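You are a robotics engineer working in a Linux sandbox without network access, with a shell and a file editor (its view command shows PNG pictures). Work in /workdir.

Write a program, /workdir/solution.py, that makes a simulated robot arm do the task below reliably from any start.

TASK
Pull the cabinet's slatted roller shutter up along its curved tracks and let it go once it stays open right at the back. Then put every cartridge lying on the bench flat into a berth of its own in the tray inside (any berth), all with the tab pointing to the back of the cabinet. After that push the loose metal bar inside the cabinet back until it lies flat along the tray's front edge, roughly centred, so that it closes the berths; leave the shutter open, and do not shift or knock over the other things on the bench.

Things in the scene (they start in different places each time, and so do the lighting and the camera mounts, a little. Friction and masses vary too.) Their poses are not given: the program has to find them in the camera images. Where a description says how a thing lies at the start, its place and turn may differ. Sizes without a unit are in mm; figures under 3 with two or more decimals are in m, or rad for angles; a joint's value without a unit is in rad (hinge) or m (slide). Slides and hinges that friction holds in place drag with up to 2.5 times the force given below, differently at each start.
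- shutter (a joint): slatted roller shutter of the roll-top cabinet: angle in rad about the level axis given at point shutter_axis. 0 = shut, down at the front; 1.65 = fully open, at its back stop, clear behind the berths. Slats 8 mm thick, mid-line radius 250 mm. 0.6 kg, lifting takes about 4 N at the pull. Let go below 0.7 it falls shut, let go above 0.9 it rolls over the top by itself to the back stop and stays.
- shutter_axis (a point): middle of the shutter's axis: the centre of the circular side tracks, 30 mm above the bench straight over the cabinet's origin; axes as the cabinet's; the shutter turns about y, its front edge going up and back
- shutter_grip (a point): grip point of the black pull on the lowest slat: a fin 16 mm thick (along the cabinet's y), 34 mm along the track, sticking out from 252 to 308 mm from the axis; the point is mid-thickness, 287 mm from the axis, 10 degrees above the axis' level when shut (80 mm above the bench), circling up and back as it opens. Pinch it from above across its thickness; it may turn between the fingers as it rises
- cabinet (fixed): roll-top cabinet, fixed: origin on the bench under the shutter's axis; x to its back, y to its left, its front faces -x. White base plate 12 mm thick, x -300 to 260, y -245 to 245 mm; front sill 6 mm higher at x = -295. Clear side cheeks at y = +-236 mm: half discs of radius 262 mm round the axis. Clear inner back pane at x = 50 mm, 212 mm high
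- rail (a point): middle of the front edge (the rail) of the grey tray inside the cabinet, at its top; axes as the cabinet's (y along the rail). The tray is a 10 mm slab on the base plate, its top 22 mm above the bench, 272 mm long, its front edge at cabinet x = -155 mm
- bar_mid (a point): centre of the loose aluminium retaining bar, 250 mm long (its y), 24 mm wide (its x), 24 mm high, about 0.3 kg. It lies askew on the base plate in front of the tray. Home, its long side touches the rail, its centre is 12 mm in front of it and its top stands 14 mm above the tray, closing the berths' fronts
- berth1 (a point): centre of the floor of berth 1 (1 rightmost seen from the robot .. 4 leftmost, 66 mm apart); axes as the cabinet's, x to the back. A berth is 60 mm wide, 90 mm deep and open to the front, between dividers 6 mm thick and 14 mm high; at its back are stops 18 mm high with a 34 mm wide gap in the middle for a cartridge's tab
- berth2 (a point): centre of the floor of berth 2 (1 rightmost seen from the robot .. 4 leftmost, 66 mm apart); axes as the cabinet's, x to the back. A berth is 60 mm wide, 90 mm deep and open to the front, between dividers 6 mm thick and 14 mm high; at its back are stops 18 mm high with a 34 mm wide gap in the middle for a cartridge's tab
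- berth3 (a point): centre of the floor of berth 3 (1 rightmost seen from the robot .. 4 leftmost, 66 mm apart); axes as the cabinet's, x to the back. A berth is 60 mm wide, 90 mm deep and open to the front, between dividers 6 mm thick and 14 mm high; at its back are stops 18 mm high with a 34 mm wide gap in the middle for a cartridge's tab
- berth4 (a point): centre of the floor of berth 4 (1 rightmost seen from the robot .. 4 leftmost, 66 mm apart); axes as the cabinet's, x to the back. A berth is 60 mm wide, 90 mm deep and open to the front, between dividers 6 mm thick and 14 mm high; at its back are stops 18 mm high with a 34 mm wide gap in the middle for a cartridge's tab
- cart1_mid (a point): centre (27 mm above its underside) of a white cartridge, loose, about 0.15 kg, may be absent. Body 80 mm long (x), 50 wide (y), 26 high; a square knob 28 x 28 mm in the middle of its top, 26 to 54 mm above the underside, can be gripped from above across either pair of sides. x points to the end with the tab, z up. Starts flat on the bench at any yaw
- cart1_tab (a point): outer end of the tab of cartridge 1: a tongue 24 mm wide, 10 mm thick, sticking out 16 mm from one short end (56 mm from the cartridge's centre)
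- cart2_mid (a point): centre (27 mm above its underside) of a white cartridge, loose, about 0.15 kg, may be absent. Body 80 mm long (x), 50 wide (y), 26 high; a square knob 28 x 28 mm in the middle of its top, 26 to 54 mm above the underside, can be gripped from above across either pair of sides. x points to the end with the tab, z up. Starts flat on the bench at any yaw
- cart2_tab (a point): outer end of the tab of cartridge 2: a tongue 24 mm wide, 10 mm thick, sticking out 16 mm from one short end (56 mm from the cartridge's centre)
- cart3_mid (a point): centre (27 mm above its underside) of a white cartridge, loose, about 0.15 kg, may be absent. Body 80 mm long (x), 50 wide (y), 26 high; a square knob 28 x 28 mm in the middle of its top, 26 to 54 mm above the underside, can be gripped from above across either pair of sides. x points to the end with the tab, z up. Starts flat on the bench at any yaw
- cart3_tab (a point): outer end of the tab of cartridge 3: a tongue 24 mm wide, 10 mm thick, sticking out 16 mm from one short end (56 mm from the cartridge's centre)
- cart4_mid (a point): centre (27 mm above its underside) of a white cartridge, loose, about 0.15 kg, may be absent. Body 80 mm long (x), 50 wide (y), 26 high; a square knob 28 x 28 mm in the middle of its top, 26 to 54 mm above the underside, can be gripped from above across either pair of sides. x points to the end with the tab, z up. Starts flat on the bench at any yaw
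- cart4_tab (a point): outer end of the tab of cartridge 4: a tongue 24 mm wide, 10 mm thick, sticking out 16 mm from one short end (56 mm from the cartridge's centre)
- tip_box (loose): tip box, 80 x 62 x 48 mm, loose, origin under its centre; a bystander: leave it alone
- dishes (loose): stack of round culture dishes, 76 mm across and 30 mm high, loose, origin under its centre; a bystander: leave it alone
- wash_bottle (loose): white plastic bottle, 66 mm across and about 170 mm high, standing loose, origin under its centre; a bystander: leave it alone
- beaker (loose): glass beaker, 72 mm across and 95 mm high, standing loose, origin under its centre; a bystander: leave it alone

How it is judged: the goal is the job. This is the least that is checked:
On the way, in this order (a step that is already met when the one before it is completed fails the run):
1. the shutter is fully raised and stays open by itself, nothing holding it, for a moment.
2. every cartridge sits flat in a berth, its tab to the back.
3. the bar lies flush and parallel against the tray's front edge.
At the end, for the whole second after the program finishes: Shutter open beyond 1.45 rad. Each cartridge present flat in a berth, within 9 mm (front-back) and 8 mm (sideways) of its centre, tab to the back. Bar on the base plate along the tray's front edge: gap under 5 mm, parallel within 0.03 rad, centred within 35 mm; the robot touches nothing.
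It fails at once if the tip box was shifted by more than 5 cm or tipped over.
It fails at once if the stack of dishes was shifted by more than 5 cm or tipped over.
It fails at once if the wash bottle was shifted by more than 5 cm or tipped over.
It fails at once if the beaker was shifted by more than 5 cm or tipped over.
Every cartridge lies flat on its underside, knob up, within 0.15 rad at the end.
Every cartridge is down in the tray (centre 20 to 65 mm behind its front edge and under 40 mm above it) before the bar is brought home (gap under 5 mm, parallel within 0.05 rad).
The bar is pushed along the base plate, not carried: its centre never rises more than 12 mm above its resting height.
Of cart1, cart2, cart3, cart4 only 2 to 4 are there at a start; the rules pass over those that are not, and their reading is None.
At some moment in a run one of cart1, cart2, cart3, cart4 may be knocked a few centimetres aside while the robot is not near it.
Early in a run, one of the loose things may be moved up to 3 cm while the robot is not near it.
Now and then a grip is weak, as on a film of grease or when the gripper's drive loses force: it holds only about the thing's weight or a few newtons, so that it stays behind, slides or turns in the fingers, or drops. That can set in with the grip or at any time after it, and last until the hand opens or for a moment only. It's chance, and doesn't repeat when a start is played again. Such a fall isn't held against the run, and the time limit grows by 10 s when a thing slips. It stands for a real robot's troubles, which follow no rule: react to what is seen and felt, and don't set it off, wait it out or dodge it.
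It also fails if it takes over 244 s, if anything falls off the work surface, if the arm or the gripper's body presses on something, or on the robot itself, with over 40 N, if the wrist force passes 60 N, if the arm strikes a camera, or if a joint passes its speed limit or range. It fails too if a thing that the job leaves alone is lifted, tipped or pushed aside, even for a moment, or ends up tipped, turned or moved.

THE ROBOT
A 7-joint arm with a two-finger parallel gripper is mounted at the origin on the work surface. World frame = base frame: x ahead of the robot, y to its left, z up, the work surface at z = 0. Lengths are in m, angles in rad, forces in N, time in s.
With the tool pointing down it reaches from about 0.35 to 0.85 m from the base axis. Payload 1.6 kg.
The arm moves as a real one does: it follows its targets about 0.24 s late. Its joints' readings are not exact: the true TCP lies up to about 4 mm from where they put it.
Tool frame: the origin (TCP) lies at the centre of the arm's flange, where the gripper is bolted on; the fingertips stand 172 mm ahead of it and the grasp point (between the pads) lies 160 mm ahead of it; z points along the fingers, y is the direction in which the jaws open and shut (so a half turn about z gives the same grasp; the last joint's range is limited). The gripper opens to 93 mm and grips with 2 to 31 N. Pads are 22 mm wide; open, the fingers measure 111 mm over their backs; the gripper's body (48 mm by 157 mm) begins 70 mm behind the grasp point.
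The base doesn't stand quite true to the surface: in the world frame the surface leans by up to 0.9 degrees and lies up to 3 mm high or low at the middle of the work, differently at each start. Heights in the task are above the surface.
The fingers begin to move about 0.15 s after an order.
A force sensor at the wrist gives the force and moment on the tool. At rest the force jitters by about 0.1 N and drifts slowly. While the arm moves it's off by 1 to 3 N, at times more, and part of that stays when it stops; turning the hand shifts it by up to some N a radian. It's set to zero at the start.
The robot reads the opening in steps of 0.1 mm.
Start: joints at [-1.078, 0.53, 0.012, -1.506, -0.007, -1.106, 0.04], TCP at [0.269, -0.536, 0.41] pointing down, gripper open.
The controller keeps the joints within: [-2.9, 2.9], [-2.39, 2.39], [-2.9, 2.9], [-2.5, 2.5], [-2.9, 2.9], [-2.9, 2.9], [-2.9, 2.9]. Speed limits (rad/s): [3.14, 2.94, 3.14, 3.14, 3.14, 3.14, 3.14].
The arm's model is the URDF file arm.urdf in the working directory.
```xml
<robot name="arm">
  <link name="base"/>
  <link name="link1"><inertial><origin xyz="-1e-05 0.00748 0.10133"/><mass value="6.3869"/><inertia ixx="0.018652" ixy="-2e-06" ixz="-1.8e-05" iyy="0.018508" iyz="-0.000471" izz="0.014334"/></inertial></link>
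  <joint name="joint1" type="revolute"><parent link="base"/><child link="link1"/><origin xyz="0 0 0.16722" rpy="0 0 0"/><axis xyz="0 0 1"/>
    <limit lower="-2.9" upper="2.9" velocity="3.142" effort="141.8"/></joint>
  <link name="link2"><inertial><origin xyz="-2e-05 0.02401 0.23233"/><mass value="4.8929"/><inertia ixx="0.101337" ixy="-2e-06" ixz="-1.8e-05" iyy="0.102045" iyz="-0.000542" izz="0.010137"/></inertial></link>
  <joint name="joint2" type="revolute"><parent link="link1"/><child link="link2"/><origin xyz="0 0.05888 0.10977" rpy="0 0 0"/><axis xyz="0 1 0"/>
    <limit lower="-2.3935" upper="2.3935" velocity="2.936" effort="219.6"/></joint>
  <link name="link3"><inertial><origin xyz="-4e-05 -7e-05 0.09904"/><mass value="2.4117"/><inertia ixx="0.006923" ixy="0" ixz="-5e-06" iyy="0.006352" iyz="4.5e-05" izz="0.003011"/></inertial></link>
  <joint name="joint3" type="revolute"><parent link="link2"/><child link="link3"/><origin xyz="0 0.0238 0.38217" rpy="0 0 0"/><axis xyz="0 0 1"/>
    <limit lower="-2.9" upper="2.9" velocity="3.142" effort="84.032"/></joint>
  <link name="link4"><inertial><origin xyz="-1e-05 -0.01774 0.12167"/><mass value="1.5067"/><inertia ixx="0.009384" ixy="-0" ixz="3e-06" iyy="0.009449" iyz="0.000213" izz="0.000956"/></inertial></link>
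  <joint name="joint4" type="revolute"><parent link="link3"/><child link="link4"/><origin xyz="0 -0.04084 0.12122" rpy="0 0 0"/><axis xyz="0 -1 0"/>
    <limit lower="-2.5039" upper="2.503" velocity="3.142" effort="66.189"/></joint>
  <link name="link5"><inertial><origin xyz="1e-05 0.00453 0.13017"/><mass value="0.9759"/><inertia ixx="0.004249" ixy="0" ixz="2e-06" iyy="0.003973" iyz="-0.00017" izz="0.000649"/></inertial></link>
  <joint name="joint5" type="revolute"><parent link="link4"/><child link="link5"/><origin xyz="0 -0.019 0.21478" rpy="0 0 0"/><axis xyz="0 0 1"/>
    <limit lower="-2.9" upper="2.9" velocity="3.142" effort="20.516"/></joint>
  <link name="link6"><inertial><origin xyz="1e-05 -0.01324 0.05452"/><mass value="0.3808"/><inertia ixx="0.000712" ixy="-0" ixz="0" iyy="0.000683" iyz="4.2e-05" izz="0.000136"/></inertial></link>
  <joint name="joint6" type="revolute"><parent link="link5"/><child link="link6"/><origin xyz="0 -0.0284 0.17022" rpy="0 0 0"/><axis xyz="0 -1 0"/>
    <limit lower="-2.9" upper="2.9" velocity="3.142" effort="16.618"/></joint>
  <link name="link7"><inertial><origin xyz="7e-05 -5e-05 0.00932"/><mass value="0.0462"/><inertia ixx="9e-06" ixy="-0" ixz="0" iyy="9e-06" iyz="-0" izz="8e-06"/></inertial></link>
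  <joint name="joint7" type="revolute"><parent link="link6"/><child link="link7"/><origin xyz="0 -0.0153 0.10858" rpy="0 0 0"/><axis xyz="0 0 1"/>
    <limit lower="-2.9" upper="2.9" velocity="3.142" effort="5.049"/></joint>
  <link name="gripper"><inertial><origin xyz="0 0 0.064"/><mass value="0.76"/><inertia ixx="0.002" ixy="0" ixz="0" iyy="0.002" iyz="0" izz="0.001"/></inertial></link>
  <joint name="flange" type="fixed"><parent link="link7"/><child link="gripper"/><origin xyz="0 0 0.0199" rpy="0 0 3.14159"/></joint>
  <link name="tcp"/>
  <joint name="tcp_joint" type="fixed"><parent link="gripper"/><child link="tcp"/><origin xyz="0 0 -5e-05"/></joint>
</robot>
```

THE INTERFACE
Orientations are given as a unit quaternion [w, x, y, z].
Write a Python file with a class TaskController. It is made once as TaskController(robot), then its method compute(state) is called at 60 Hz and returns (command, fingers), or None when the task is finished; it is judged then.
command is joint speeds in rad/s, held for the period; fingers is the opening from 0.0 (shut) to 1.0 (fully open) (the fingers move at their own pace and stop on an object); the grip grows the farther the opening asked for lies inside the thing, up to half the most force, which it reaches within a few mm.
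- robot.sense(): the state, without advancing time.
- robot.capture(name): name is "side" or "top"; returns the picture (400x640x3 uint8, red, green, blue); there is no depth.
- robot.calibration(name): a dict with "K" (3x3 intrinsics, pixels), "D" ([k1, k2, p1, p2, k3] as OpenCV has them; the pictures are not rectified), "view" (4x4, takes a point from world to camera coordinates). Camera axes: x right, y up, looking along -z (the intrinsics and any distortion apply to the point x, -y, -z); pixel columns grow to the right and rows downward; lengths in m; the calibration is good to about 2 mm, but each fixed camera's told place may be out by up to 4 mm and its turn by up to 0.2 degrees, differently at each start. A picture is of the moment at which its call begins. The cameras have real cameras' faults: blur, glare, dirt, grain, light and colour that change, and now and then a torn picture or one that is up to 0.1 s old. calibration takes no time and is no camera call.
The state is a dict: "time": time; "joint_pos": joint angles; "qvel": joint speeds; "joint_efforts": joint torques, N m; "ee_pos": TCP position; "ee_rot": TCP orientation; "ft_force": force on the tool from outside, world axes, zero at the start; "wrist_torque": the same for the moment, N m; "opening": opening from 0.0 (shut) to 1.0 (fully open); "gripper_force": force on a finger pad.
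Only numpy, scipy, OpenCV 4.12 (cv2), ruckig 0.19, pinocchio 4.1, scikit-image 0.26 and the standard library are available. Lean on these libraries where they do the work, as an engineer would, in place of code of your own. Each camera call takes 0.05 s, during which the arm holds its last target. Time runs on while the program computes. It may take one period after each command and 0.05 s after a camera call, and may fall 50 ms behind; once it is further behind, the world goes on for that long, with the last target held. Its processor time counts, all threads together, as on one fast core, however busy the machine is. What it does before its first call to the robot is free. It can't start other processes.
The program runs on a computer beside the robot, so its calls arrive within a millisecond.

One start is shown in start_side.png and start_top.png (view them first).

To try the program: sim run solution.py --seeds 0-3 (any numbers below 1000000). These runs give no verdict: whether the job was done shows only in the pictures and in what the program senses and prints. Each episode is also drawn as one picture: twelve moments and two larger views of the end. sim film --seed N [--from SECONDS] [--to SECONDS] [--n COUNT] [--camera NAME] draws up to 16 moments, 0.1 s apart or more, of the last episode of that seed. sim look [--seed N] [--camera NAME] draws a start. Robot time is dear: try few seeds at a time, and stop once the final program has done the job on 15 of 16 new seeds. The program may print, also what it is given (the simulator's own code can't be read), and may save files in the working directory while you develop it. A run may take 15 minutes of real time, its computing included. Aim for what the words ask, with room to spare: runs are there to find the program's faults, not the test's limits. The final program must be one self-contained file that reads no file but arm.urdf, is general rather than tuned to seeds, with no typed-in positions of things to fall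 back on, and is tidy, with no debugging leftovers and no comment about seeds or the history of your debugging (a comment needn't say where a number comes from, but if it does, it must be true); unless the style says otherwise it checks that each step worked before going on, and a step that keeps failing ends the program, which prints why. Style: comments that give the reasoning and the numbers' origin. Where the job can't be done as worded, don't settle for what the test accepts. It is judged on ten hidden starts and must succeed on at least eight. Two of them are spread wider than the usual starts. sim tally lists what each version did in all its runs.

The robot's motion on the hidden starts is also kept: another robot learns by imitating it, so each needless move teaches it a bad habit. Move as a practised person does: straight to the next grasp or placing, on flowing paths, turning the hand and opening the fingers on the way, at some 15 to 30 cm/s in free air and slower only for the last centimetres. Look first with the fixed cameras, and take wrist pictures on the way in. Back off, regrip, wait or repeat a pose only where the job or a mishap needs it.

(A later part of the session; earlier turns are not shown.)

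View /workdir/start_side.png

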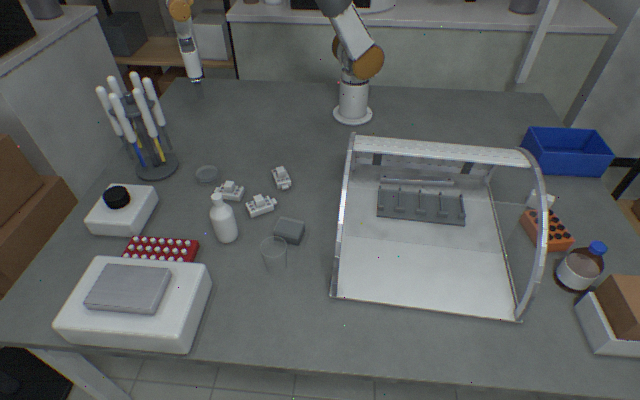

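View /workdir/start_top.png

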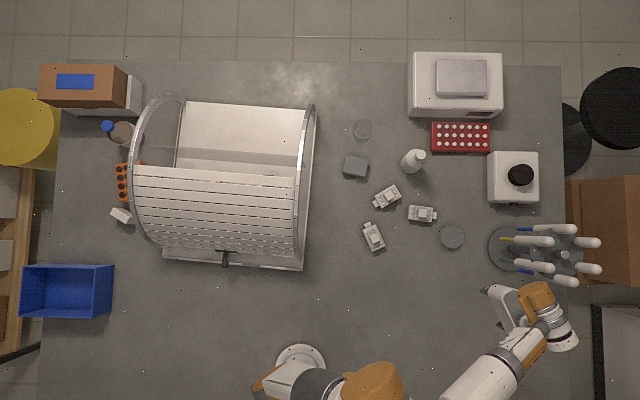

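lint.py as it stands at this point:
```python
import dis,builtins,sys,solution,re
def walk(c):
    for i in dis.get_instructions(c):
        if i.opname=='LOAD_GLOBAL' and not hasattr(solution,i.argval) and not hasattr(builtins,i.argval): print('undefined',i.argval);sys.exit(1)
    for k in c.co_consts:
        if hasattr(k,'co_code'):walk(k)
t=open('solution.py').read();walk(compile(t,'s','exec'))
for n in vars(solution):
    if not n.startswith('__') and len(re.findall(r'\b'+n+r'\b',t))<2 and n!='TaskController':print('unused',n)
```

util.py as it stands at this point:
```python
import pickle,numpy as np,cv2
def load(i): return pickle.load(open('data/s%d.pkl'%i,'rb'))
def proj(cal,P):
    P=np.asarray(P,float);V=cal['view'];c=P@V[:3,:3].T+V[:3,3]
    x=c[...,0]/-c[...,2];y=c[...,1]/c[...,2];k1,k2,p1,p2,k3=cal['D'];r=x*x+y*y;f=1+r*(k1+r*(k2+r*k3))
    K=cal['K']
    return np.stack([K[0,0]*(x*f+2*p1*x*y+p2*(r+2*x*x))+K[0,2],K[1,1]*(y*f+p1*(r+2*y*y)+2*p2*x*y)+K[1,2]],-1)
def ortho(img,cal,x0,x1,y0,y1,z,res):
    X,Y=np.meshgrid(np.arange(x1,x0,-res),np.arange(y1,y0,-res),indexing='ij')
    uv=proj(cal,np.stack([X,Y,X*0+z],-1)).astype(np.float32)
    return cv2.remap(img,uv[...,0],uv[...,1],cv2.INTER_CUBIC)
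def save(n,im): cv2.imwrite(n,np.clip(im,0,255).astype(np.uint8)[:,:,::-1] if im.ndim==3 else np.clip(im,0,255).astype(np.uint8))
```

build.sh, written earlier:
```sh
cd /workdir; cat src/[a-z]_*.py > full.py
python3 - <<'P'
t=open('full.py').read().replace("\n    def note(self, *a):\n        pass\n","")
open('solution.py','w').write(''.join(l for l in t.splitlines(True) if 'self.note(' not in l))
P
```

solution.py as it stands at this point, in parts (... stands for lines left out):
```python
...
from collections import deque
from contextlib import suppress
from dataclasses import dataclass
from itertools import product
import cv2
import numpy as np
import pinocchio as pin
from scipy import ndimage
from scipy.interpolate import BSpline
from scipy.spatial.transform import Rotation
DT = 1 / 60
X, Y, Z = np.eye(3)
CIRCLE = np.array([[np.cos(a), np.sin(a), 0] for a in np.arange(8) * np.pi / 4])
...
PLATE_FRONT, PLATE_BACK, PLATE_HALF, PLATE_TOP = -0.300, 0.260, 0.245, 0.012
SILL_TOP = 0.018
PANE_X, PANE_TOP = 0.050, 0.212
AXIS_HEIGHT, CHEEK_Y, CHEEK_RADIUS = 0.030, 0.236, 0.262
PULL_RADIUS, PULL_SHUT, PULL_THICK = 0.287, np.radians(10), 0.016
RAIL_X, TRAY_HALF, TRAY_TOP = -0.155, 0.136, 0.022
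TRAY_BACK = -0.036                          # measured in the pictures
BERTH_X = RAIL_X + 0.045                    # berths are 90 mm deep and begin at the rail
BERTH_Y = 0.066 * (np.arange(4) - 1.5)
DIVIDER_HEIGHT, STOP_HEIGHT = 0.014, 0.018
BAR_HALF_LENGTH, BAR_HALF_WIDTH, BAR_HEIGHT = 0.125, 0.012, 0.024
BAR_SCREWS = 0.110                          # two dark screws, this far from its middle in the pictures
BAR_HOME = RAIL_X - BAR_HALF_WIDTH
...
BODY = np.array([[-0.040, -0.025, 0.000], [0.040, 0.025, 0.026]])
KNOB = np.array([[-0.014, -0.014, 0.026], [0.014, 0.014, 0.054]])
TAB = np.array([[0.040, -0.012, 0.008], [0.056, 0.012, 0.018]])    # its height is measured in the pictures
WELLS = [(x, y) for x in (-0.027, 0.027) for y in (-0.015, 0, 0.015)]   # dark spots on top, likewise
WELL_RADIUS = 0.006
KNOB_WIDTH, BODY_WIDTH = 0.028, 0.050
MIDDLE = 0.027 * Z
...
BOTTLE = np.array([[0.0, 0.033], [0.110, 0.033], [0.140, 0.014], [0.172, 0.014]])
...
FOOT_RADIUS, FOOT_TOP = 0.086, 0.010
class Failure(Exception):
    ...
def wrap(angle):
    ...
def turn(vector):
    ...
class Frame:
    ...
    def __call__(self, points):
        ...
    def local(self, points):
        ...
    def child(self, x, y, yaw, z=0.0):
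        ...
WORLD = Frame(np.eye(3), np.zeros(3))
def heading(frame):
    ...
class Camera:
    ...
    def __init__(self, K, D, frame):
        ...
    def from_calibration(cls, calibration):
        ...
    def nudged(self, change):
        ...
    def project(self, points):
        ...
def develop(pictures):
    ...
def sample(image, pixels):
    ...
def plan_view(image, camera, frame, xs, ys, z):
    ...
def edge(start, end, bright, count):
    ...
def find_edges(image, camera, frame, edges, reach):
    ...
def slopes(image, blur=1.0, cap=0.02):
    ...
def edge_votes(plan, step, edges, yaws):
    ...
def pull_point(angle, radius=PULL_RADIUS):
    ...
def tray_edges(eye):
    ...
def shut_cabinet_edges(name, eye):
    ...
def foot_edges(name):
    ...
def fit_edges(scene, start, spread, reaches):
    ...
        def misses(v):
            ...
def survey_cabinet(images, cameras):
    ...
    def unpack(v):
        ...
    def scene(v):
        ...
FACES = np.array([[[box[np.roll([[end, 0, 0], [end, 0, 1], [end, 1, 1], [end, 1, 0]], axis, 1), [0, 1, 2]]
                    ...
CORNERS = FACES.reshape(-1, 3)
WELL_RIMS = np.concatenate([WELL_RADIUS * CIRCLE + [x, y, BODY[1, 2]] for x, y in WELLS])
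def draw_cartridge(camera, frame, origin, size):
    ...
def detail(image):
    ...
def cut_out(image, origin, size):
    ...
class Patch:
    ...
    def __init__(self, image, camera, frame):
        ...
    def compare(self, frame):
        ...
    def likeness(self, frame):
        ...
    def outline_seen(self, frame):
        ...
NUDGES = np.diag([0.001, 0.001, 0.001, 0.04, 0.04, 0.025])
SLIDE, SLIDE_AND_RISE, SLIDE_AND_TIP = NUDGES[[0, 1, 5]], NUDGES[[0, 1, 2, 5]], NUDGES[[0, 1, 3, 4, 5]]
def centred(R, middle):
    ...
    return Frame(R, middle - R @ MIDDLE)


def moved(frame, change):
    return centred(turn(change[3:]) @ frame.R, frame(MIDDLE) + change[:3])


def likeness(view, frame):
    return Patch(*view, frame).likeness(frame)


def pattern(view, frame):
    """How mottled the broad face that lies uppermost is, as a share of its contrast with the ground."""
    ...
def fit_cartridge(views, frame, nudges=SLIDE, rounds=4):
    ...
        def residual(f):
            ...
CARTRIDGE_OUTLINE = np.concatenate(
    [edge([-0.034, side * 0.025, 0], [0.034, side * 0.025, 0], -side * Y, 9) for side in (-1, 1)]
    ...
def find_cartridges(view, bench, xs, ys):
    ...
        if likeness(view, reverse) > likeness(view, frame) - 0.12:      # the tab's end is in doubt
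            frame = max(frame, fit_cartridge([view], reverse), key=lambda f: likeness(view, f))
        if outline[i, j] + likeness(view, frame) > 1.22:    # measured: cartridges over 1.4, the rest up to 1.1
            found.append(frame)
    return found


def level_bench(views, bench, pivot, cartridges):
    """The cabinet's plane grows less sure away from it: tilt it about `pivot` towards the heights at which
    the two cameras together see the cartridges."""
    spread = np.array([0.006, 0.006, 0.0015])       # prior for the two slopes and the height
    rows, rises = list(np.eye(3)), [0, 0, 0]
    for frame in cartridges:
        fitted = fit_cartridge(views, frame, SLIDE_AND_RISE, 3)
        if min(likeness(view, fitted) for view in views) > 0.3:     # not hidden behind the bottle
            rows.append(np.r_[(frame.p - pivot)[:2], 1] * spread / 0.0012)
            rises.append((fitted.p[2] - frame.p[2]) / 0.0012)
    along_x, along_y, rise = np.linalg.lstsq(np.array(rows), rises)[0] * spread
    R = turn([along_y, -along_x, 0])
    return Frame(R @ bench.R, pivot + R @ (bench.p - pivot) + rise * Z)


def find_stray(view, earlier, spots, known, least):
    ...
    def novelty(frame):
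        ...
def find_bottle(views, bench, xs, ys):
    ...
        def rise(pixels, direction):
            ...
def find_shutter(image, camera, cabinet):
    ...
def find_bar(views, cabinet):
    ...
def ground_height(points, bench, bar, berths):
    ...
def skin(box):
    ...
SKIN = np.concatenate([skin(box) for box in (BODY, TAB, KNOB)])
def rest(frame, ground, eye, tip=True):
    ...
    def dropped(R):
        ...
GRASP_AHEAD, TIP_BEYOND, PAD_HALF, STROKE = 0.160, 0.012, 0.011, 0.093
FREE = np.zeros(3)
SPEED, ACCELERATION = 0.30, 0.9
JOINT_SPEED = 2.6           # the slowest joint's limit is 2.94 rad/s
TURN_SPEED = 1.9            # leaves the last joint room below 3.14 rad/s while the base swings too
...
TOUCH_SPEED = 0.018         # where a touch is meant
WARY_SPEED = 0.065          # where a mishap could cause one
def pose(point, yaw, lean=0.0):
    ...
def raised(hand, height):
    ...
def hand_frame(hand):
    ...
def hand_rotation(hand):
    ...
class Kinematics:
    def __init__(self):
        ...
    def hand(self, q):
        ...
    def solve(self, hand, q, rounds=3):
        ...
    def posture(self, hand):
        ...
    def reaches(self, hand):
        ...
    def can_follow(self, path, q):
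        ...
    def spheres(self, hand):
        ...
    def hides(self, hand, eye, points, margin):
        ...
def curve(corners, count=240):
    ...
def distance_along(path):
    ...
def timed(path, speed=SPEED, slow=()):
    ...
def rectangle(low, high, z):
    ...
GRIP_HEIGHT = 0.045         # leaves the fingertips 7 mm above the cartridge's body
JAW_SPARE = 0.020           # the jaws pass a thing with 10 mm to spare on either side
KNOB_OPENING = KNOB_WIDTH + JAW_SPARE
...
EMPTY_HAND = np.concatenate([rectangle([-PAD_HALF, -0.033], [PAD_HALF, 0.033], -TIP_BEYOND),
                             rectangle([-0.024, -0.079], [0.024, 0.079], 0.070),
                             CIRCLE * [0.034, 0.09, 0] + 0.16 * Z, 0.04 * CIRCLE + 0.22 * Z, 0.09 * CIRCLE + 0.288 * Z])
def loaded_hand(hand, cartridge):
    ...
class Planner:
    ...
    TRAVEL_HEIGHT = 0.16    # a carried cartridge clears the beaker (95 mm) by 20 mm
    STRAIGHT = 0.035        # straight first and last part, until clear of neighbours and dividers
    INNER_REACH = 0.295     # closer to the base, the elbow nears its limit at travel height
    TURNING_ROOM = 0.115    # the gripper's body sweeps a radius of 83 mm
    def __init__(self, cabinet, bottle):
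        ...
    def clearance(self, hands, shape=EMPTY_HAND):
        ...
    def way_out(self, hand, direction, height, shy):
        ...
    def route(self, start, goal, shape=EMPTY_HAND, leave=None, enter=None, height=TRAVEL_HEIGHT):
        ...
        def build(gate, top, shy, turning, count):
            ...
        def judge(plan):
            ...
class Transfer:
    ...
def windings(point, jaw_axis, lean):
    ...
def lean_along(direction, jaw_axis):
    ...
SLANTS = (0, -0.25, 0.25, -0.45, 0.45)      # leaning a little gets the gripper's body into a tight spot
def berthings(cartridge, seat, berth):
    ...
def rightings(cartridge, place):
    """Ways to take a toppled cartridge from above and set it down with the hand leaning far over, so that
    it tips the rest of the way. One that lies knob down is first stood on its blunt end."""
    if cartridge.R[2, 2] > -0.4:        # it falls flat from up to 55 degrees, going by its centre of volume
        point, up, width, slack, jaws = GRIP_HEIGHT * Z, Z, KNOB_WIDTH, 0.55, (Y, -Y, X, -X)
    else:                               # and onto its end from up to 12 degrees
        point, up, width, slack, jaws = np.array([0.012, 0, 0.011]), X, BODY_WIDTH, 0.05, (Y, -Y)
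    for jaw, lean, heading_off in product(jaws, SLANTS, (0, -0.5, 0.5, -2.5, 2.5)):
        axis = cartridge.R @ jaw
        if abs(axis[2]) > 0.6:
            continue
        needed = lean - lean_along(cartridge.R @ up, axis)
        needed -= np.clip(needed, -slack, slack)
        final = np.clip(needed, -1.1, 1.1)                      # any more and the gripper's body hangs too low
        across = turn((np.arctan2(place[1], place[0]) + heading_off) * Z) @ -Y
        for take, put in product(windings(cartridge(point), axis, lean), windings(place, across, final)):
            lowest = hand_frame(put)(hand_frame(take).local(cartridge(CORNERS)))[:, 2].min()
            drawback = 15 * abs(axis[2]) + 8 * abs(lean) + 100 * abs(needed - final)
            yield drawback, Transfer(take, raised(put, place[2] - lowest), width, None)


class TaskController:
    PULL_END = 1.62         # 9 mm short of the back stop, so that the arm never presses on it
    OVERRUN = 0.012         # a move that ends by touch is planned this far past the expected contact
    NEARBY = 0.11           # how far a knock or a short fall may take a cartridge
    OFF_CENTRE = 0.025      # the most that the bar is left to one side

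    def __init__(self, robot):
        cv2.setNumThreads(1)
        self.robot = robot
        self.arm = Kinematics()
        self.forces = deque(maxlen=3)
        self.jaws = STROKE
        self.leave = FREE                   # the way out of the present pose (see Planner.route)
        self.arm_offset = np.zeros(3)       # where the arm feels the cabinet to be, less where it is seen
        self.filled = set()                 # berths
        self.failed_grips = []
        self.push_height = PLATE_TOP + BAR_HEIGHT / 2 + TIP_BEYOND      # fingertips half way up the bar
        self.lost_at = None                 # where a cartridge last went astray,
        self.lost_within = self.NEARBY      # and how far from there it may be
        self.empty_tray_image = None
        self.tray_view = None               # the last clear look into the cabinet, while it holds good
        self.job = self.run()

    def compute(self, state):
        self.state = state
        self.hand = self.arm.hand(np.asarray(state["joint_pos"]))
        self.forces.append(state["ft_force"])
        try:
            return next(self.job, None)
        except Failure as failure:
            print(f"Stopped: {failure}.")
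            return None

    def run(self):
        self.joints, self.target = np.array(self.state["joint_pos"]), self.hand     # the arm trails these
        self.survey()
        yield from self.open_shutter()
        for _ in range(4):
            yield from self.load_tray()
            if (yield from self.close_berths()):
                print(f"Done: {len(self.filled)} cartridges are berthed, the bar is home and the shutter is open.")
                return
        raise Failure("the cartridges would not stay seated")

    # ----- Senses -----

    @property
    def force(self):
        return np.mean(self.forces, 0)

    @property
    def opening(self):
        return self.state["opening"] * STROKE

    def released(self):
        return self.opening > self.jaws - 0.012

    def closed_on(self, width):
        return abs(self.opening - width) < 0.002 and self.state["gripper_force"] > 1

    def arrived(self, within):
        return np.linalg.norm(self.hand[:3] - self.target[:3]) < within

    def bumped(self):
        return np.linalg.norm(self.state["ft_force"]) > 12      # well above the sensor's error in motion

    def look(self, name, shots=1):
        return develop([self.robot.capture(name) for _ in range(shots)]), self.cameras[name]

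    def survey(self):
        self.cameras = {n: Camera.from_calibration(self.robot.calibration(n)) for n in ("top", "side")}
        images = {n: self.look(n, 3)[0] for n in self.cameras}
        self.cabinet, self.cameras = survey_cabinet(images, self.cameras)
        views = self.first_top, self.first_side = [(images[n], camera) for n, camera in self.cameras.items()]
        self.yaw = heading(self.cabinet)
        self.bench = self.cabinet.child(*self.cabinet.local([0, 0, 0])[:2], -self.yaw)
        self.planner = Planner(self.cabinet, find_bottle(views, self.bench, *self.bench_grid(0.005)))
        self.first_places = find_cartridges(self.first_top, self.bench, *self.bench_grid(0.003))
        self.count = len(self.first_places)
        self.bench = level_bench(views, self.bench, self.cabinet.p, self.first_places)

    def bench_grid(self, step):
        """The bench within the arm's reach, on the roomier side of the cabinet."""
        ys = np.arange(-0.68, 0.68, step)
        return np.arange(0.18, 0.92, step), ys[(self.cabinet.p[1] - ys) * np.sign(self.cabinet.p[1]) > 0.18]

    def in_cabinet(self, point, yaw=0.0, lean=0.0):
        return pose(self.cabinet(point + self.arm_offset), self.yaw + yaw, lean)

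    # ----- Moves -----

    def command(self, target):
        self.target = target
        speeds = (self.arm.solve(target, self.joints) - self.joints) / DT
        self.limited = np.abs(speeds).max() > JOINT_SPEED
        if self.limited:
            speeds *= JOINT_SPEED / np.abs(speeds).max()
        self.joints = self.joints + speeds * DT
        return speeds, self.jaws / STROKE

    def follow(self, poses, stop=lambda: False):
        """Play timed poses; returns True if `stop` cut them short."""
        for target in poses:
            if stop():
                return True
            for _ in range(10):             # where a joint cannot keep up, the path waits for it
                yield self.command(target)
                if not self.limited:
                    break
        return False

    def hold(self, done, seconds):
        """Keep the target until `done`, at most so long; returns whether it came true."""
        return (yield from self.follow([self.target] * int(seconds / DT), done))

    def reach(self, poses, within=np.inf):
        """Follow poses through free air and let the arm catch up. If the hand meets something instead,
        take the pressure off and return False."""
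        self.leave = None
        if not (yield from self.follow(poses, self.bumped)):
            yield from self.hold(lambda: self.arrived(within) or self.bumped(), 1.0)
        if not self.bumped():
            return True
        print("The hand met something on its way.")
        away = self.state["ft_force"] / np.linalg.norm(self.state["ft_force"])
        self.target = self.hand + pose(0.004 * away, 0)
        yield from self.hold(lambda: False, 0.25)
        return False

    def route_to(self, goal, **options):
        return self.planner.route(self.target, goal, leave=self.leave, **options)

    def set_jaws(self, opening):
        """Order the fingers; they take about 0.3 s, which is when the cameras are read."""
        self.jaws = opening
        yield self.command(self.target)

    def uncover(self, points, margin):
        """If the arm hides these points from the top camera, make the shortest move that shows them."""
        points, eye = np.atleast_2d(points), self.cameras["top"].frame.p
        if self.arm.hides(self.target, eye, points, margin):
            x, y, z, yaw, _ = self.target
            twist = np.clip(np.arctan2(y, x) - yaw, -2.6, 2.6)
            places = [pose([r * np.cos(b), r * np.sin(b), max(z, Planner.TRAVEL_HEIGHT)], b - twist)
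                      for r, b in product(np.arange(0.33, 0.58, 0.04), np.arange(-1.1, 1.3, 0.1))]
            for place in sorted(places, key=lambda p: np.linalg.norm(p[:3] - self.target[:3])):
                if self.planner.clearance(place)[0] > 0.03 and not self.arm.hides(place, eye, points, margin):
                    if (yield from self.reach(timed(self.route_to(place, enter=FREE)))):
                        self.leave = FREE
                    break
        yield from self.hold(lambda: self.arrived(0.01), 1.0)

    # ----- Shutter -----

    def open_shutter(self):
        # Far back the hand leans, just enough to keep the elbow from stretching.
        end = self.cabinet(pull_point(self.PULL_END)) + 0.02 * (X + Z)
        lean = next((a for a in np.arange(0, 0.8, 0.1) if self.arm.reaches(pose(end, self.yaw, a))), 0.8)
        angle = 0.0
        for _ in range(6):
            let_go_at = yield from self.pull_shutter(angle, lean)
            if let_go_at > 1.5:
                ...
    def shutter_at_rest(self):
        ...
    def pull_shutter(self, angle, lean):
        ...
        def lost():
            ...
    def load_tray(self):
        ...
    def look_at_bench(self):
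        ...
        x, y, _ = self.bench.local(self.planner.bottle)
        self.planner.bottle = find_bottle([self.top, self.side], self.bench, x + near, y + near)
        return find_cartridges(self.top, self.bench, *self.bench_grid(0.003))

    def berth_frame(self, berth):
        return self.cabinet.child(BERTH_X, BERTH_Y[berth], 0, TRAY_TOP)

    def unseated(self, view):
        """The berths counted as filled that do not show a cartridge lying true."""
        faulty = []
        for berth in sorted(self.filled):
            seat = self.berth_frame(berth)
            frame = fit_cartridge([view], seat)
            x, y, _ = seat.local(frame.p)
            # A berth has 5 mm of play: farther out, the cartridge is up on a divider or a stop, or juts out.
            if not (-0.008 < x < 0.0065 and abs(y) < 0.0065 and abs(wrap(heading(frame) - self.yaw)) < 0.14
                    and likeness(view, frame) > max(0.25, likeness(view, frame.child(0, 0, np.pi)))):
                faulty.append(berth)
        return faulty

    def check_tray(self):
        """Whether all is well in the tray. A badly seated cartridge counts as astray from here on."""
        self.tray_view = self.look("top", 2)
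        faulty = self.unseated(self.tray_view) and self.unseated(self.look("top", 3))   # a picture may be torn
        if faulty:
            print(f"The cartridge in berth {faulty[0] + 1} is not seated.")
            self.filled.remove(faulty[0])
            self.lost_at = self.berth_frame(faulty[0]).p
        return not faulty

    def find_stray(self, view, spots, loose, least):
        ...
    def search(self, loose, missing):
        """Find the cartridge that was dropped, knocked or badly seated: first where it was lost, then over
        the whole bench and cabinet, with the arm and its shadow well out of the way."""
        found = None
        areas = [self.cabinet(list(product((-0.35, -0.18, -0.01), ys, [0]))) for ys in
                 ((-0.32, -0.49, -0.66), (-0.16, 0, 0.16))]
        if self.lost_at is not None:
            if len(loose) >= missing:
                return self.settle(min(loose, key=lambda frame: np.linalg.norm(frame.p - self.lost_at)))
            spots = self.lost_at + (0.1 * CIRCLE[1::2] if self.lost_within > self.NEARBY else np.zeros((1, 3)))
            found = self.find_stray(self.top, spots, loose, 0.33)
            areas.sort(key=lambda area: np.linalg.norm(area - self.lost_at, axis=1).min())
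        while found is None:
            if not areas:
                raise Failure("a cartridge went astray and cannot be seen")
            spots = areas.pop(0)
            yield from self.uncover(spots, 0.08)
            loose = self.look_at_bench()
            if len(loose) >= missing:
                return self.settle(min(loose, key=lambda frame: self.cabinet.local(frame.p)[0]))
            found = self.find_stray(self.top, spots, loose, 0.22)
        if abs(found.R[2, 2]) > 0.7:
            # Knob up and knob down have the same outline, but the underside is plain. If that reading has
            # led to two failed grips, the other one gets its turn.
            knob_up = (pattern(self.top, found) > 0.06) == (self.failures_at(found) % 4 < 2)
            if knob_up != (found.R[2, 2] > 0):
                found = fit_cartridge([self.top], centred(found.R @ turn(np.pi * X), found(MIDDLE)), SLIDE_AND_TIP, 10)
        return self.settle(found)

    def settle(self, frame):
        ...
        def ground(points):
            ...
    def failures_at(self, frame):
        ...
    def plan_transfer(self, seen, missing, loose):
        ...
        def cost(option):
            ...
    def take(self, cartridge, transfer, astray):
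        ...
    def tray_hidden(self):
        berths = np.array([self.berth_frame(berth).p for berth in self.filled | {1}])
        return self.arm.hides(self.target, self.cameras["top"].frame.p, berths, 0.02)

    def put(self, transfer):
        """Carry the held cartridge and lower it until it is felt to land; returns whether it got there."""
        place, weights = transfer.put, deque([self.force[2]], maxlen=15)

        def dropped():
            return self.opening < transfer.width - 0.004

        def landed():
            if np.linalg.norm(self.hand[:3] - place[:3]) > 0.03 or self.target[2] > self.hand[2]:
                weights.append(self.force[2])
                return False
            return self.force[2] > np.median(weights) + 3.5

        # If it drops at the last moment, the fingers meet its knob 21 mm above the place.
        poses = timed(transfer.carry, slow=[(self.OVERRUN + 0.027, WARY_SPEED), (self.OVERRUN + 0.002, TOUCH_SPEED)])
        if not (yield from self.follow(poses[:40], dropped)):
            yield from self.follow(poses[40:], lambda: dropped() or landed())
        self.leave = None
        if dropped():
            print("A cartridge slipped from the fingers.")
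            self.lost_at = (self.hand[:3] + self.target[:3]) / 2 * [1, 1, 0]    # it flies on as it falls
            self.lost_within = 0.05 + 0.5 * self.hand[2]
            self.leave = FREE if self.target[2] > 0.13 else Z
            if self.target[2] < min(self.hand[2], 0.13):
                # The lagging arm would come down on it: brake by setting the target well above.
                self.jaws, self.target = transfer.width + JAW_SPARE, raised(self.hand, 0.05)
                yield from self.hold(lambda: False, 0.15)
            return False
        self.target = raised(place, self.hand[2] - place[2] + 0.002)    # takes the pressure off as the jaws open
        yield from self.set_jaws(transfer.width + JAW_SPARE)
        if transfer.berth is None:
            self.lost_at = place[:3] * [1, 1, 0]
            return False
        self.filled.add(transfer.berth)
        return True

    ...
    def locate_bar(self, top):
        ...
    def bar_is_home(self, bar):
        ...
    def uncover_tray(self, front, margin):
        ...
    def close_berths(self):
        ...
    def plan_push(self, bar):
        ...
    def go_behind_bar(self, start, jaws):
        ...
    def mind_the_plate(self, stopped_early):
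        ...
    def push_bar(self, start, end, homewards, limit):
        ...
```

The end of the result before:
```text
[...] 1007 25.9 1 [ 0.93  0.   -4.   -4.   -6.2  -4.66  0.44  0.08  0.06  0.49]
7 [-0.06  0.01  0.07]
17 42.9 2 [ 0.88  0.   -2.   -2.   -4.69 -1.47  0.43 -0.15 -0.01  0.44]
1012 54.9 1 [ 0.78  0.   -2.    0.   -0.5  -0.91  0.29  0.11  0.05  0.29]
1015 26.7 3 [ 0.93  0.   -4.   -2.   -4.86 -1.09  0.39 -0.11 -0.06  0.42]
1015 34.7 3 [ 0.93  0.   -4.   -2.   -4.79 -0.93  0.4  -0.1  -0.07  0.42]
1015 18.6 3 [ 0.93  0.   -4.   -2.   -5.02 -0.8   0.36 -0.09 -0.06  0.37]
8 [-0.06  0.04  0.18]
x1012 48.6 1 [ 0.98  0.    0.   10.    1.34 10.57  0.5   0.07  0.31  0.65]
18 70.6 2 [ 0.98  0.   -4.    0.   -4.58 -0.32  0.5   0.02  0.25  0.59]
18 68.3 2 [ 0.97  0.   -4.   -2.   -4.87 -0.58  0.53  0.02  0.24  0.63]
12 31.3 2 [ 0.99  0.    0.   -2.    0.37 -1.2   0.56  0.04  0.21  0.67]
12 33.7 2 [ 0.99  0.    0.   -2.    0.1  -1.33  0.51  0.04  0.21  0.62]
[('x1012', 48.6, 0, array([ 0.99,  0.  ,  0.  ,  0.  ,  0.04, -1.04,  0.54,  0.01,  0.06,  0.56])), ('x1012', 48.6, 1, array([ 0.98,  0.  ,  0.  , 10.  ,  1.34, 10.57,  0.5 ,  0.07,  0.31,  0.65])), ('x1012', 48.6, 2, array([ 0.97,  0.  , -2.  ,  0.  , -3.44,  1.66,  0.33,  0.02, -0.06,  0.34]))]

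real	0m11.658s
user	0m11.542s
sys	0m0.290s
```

```bash
cd /workdir && cp solution.py keep/solution_v1.py && cat ed.py && python3 - <<'P'
def sub(f,a,b):
    f='src/%s.py'%f;t=open(f).read();assert t.count(a)==1,(a,t.count(a));open(f,'w').write(t.replace(a,b))
sub('c_cart','''def level_bench(''','''def find_in_berth(view, seat):
    """The cartridge lying within 14 mm of a berth's middle, either way round, or None."""
    cells = np.arange(-36, 37) * 0.002
    near = slice(29, 44)
    votes = edge_votes(plan_view(*view, seat, cells, cells, BODY[1, 2]), 0.002, CARTRIDGE_OUTLINE, [0, np.pi])
    votes = votes[:, near, near]
    reverse, i, j = np.unravel_index(votes.argmax(), votes.shape)
    frame = fit_cartridge([view], seat.child(cells[near][i], cells[near][j], reverse * np.pi))
    return frame if votes.max() + likeness(view, frame) > 1.05 else None    # measured: full over 1.2, empty to 0.9


def level_bench(''')
sub('c_cart','''def likeness(view, frame):''','''def turned_over(frame):
    """The cartridge the other way up, with its body in the same place."""
    return Frame(frame.R @ turn(np.pi * X), frame(BODY[1, 2] * Z))


def likeness(view, frame):''')
sub('f_job','''                found = fit_cartridge([self.top], centred(found.R @ turn(np.pi * X), found(MIDDLE)), SLIDE_AND_TIP, 10)
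''','''                found = fit_cartridge([self.top], turned_over(found), SLIDE_AND_TIP, 10)
''')
t=open('src/f_job.py').read()
a=t.index('    def unseated(');b=t.index('    def check_tray(')
sub('f_job',t[a:b],'''    def seated(self, view, berth):
        seat = self.berth_frame(berth)
        frame = find_in_berth(view, seat)
        if frame is None:
            self.note('berth', berth, 0, 0, 0, 0)
            return False
        self.note('berth', berth, *seat.local(frame.p)[:2] * 1e3, wrap(heading(frame) - self.yaw), likeness(view, frame))
        # The camera tells tilt poorly, so it is only asked where the touch has raised a doubt.
        if self.filled[berth] > 0.008 and fit_cartridge([view], frame, SLIDE_AND_TIP, 6).R[2, 2] < np.cos(0.17):
            return False
        # A berth has 5 mm of play and the camera adds 2 to 3: farther out, it is up on an edge or juts out.
        x, y, _ = seat.local(frame.p)
        return -0.008 < x < 0.007 and abs(y) < 0.008 and abs(wrap(heading(frame) - self.yaw)) < 0.14

    def unseated(self, view):
        """The berths counted as filled that do not show a cartridge lying true."""
        return [berth for berth in sorted(self.filled) if not self.seated(view, berth)]

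''')
sub('f_job','''        self.filled = set()                 # berths
''','''        self.filled = {}                    # berth -> how far above its floor the cartridge was felt to land
''')
sub('f_job','self.filled.remove(faulty[0])','del self.filled[faulty[0]]')
sub('f_job','self.filled | {1}','{*self.filled, 1}')
sub('f_job','''        self.target = raised(place, self.hand[2] - place[2] + 0.002)    # takes the pressure off as the jaws open
''','''        early = self.hand[2] - place[2]
        self.target = raised(place, early + 0.002)      # takes the pressure off as the jaws open
''')
sub('f_job','self.filled.add(transfer.berth)','self.filled[transfer.berth] = early')
a=t.index('        points, eye = np.atleast_2d(points), self.cameras');b=t.index('    # ----- Shutter')
sub('f_job',t[a:b],'''        points, eye = np.atleast_2d(points), self.cameras["top"].frame.p
        for _ in range(3):
            if not self.arm.hides(self.target, eye, points, margin):
                break
            x, y, z, yaw, _ = self.target
            twist = np.clip(np.arctan2(y, x) - yaw, -2.6, 2.6)
            places = [pose([r * np.cos(b), r * np.sin(b), max(z, Planner.TRAVEL_HEIGHT)], b - twist)
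                      for r, b in product(np.arange(0.33, 0.58, 0.04), np.arange(-1.1, 1.3, 0.1))]
            places.sort(key=lambda p: np.linalg.norm(p[:3] - self.target[:3]))
            place = next((p for p in places if self.planner.clearance(p)[0] > 0.03
                          and not self.arm.hides(p, eye, points, margin)), None)
            if place is None:
                break
            poses = timed(self.route_to(place, enter=FREE))
            yield from self.hold(self.released, 0.6)
            if (yield from self.reach(poses)):
                self.leave = FREE
                break
        else:
            raise Failure("the arm cannot get out of the camera's way")
        yield from self.hold(lambda: self.arrived(0.01), 1.0)

''')
P
bash build.sh; python3 lint.py; grep -n 'filled' solution.py
cat > t_stray.py <<'P'
import time
from util import *
import full
from full import *
np.set_printoptions(precision=2,suppress=True,linewidth=200)
C=[(16,[30.7]),(19,[16.0]),(23,[44.4,58.4]),(1008,[23.8]),(1010,[33.7]),(1012,[32.3,39.9,48.6,59.9]),(1015,[42.2])]
FL={(16,30.7):[],(19,16.):[],(23,44.4):[0,1,3],(23,58.4):[0,1,3],(1008,23.8):[0],(1012,59.9):[0,1],(1015,42.2):[0,2,3]}
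T=[]
for s,ts in C:
    d=pickle.load(open('keep/run%s.pkl'%s,'rb'));c=TaskController(None)
    c.cabinet=c.bench=Frame(*d['cab']);c.cameras={n:Camera(k[0],k[1],Frame(k[2],k[3])) for n,k in d['cams'].items()}
    pic=lambda n0,t0:(develop([p for t,n,p in d['pics'] if n==n0 and abs(t-t0)<.1][-2:]),c.cameras[n0])
    c.first_top,c.first_side=pic('top',0),pic('side',0);c.side=c.first_side
    tt=[t for t,n,p in d['pics'] if n=='top'];c.empty_tray_image=pic('top',next(t for t in tt if tt.count(t)==1))[0]
    for t0 in ts:
        c.top=pic('top',t0);c.filled={b:0 for b in FL.get((s,t0),[0,2])}
        c.lost_at=c.berth_frame(2 if 1 in c.filled else 1).p if s!=16 else np.array([.515,0.01,0])
        try: next(c.search([],1));print(s,t0,'not found');continue
        except StopIteration as e:f=e.value
        except AttributeError: print(s,t0,'not found');continue
        print(s,t0,c.cabinet.local(f.p)*1e3,f.R[2],round(float(likeness(c.top,f)),2))
        at=c.top[1].project(f(MIDDLE));raw=np.mean([p for t,n,p in d['pics'] if n=='top' and abs(t-t0)<.1],0).astype(np.float32)
        im=cv2.resize(cv2.getRectSubPix(raw,(51,51),tuple(at)),None,fx=7,fy=7,interpolation=cv2.INTER_CUBIC)
        for box in range(3):
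            for e in (0,1):
                cv2.polylines(im,[np.int32((c.top[1].project(f(FACES[box,2,e]))-at+25.5)*7)],True,(255,0,0) if e else (0,0,255))
        T.append(im)
while len(T)%4:T.append(T[0]*0)
save('a.png',np.vstack([np.hstack(T[i:i+4]) for i in range(0,len(T),4)]))
P
python3 t_stray.py
```

View /workdir/a.png

```text
def sub(s,a,b):
    assert s.count(a)==1,(s.count(a),a)
    return s.replace(a,b)
def cut(s,a,b,new):
    i=s.index(a);j=s.index(b,i) if b else len(s)
    return s[:i]+new+s[j:]
def rd(n): return open('src/'+n+'.py').read()
def wr(n,s): open('src/'+n+'.py','w').write(s)
930:        self.filled = {}                    # berth -> how far above its floor the cartridge was felt to land
956:                print(f"Done: {len(self.filled)} cartridges are berthed, the bar is home and the shutter is open.")
1146:            self.count = min(max(self.count, len(self.filled) + len(loose), 2), 4)
1147:            missing = self.count - len(self.filled)
1184:        if self.filled[berth] > 0.008 and fit_cartridge([view], frame, SLIDE_AND_TIP, 6).R[2, 2] < np.cos(0.17):
1191:        """The berths counted as filled that do not show a cartridge lying true."""
1192:        return [berth for berth in sorted(self.filled) if not self.seated(view, berth)]
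1200:            del self.filled[faulty[0]]
1206:        return find_stray(view, earlier, spots, loose + [self.berth_frame(berth) for berth in self.filled], least)
1246:            return ground_height(points, bench, bar, list(self.filled)) - points[:, 2]
1270:            free = [b for b in range(4) if b not in self.filled]
1337:        berths = np.array([self.berth_frame(berth).p for berth in {*self.filled, 1}])
1374:        self.filled[transfer.berth] = early
Traceback (most recent call last):
  File "/workdir/t_stray.py", line 14, in <module>
    tt=[t for t,n,p in d['pics'] if n=='top'];c.empty_tray_image=pic('top',next(t for t in tt if tt.count(t)==1))[0]
                                                                           ~~~~^^^^^^^^^^^^^^^^^^^^^^^^^^^^^^^^^
StopIteration
```

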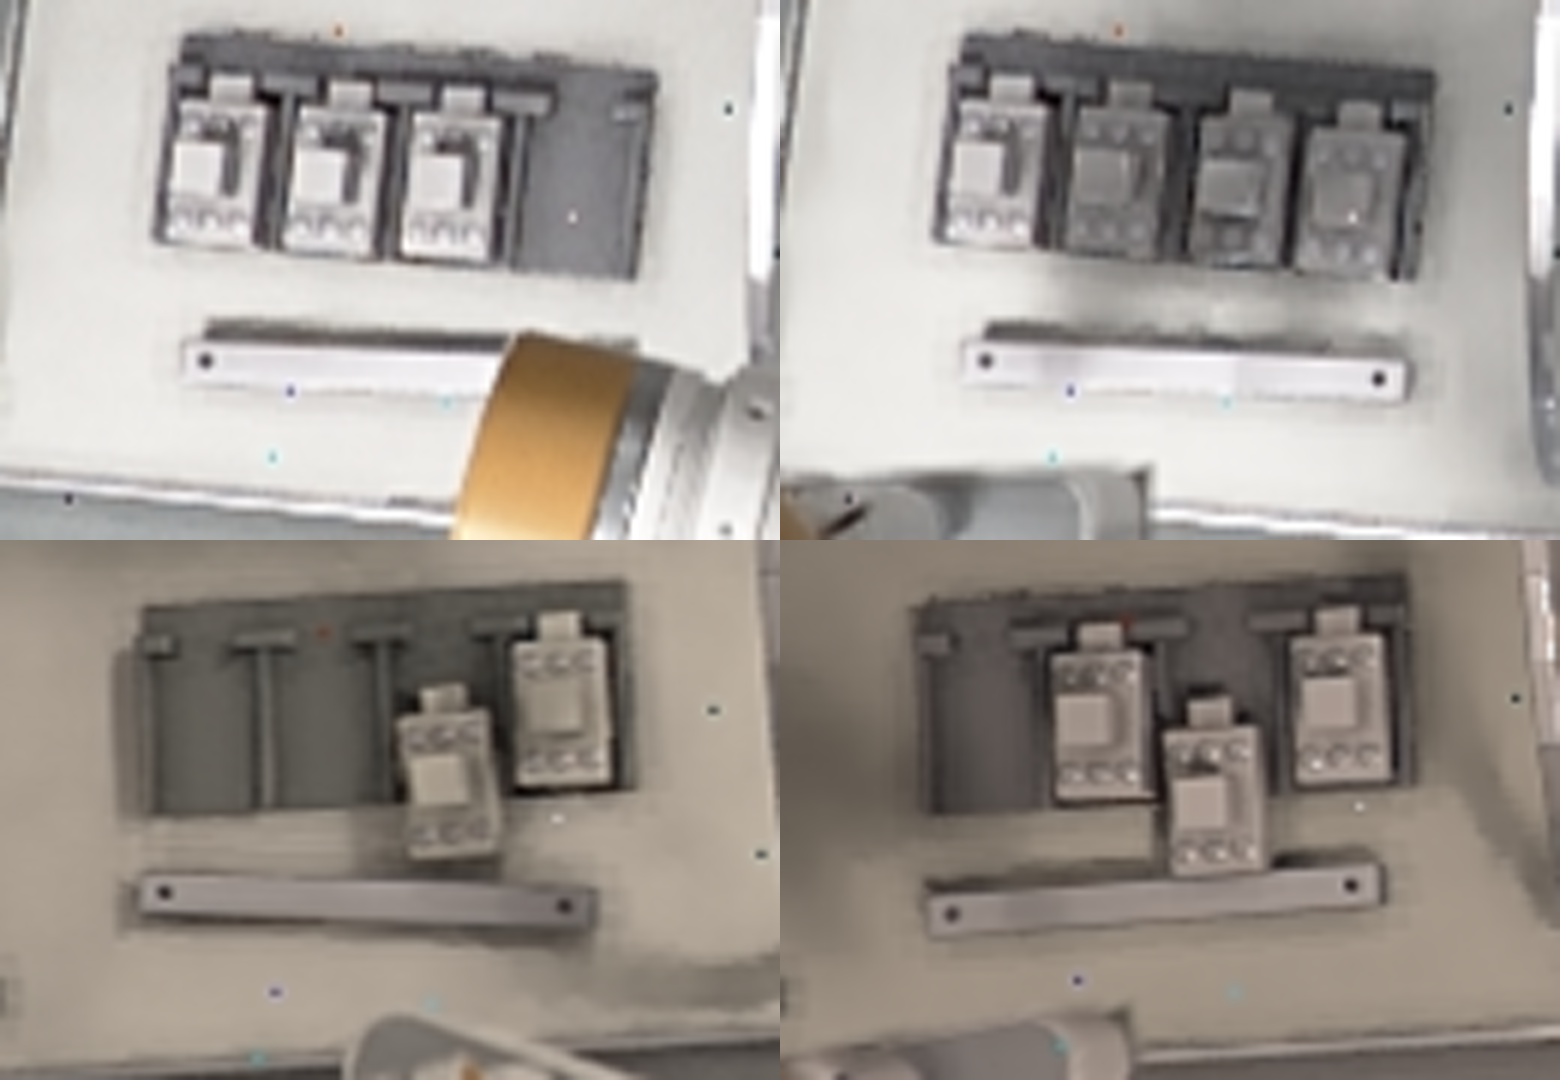

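```bash
cd /workdir && sed -i 's/next(t for t in tt if tt.count(t)==1)/next(t for t in tt if t>9)/' t_stray.py && python3 t_stray.py
```

View /workdir/a.png

```text
16 30.7 [-167.08 -104.14   60.64] [-0.02  1.    0.03] 0.49
19 16.0 [-114.55  -31.9    22.06] [-0.    0.01  1.  ] 0.57
23 44.4 [-113.93   33.72   24.65] [0.01 0.09 1.  ] 0.56
23 58.4 [-114.1    32.89   22.91] [0.   0.03 1.  ] 0.53
1008 23.8 [-149.13  -37.28   23.3 ] [0.01 0.05 1.  ] 0.47
1010 33.7 [-151.81  -30.2    22.06] [0.17 0.   0.99] 0.41
1012 32.3 [-162.08  -31.33   24.8 ] [0.18 0.18 0.97] 0.47
1012 39.9 [-112.58  -32.83   22.34] [-0. -0.  1.] 0.58
1012 48.6 [-109.61  -16.64   30.25] [0.   0.3  0.95] 0.64
1012 59.9 [-112.85   32.43   22.12] [-0.01 -0.01  1.  ] 0.52
1015 42.2 [-113.79  -43.46   35.81] [ 0. -0.  1.] 0.45
```

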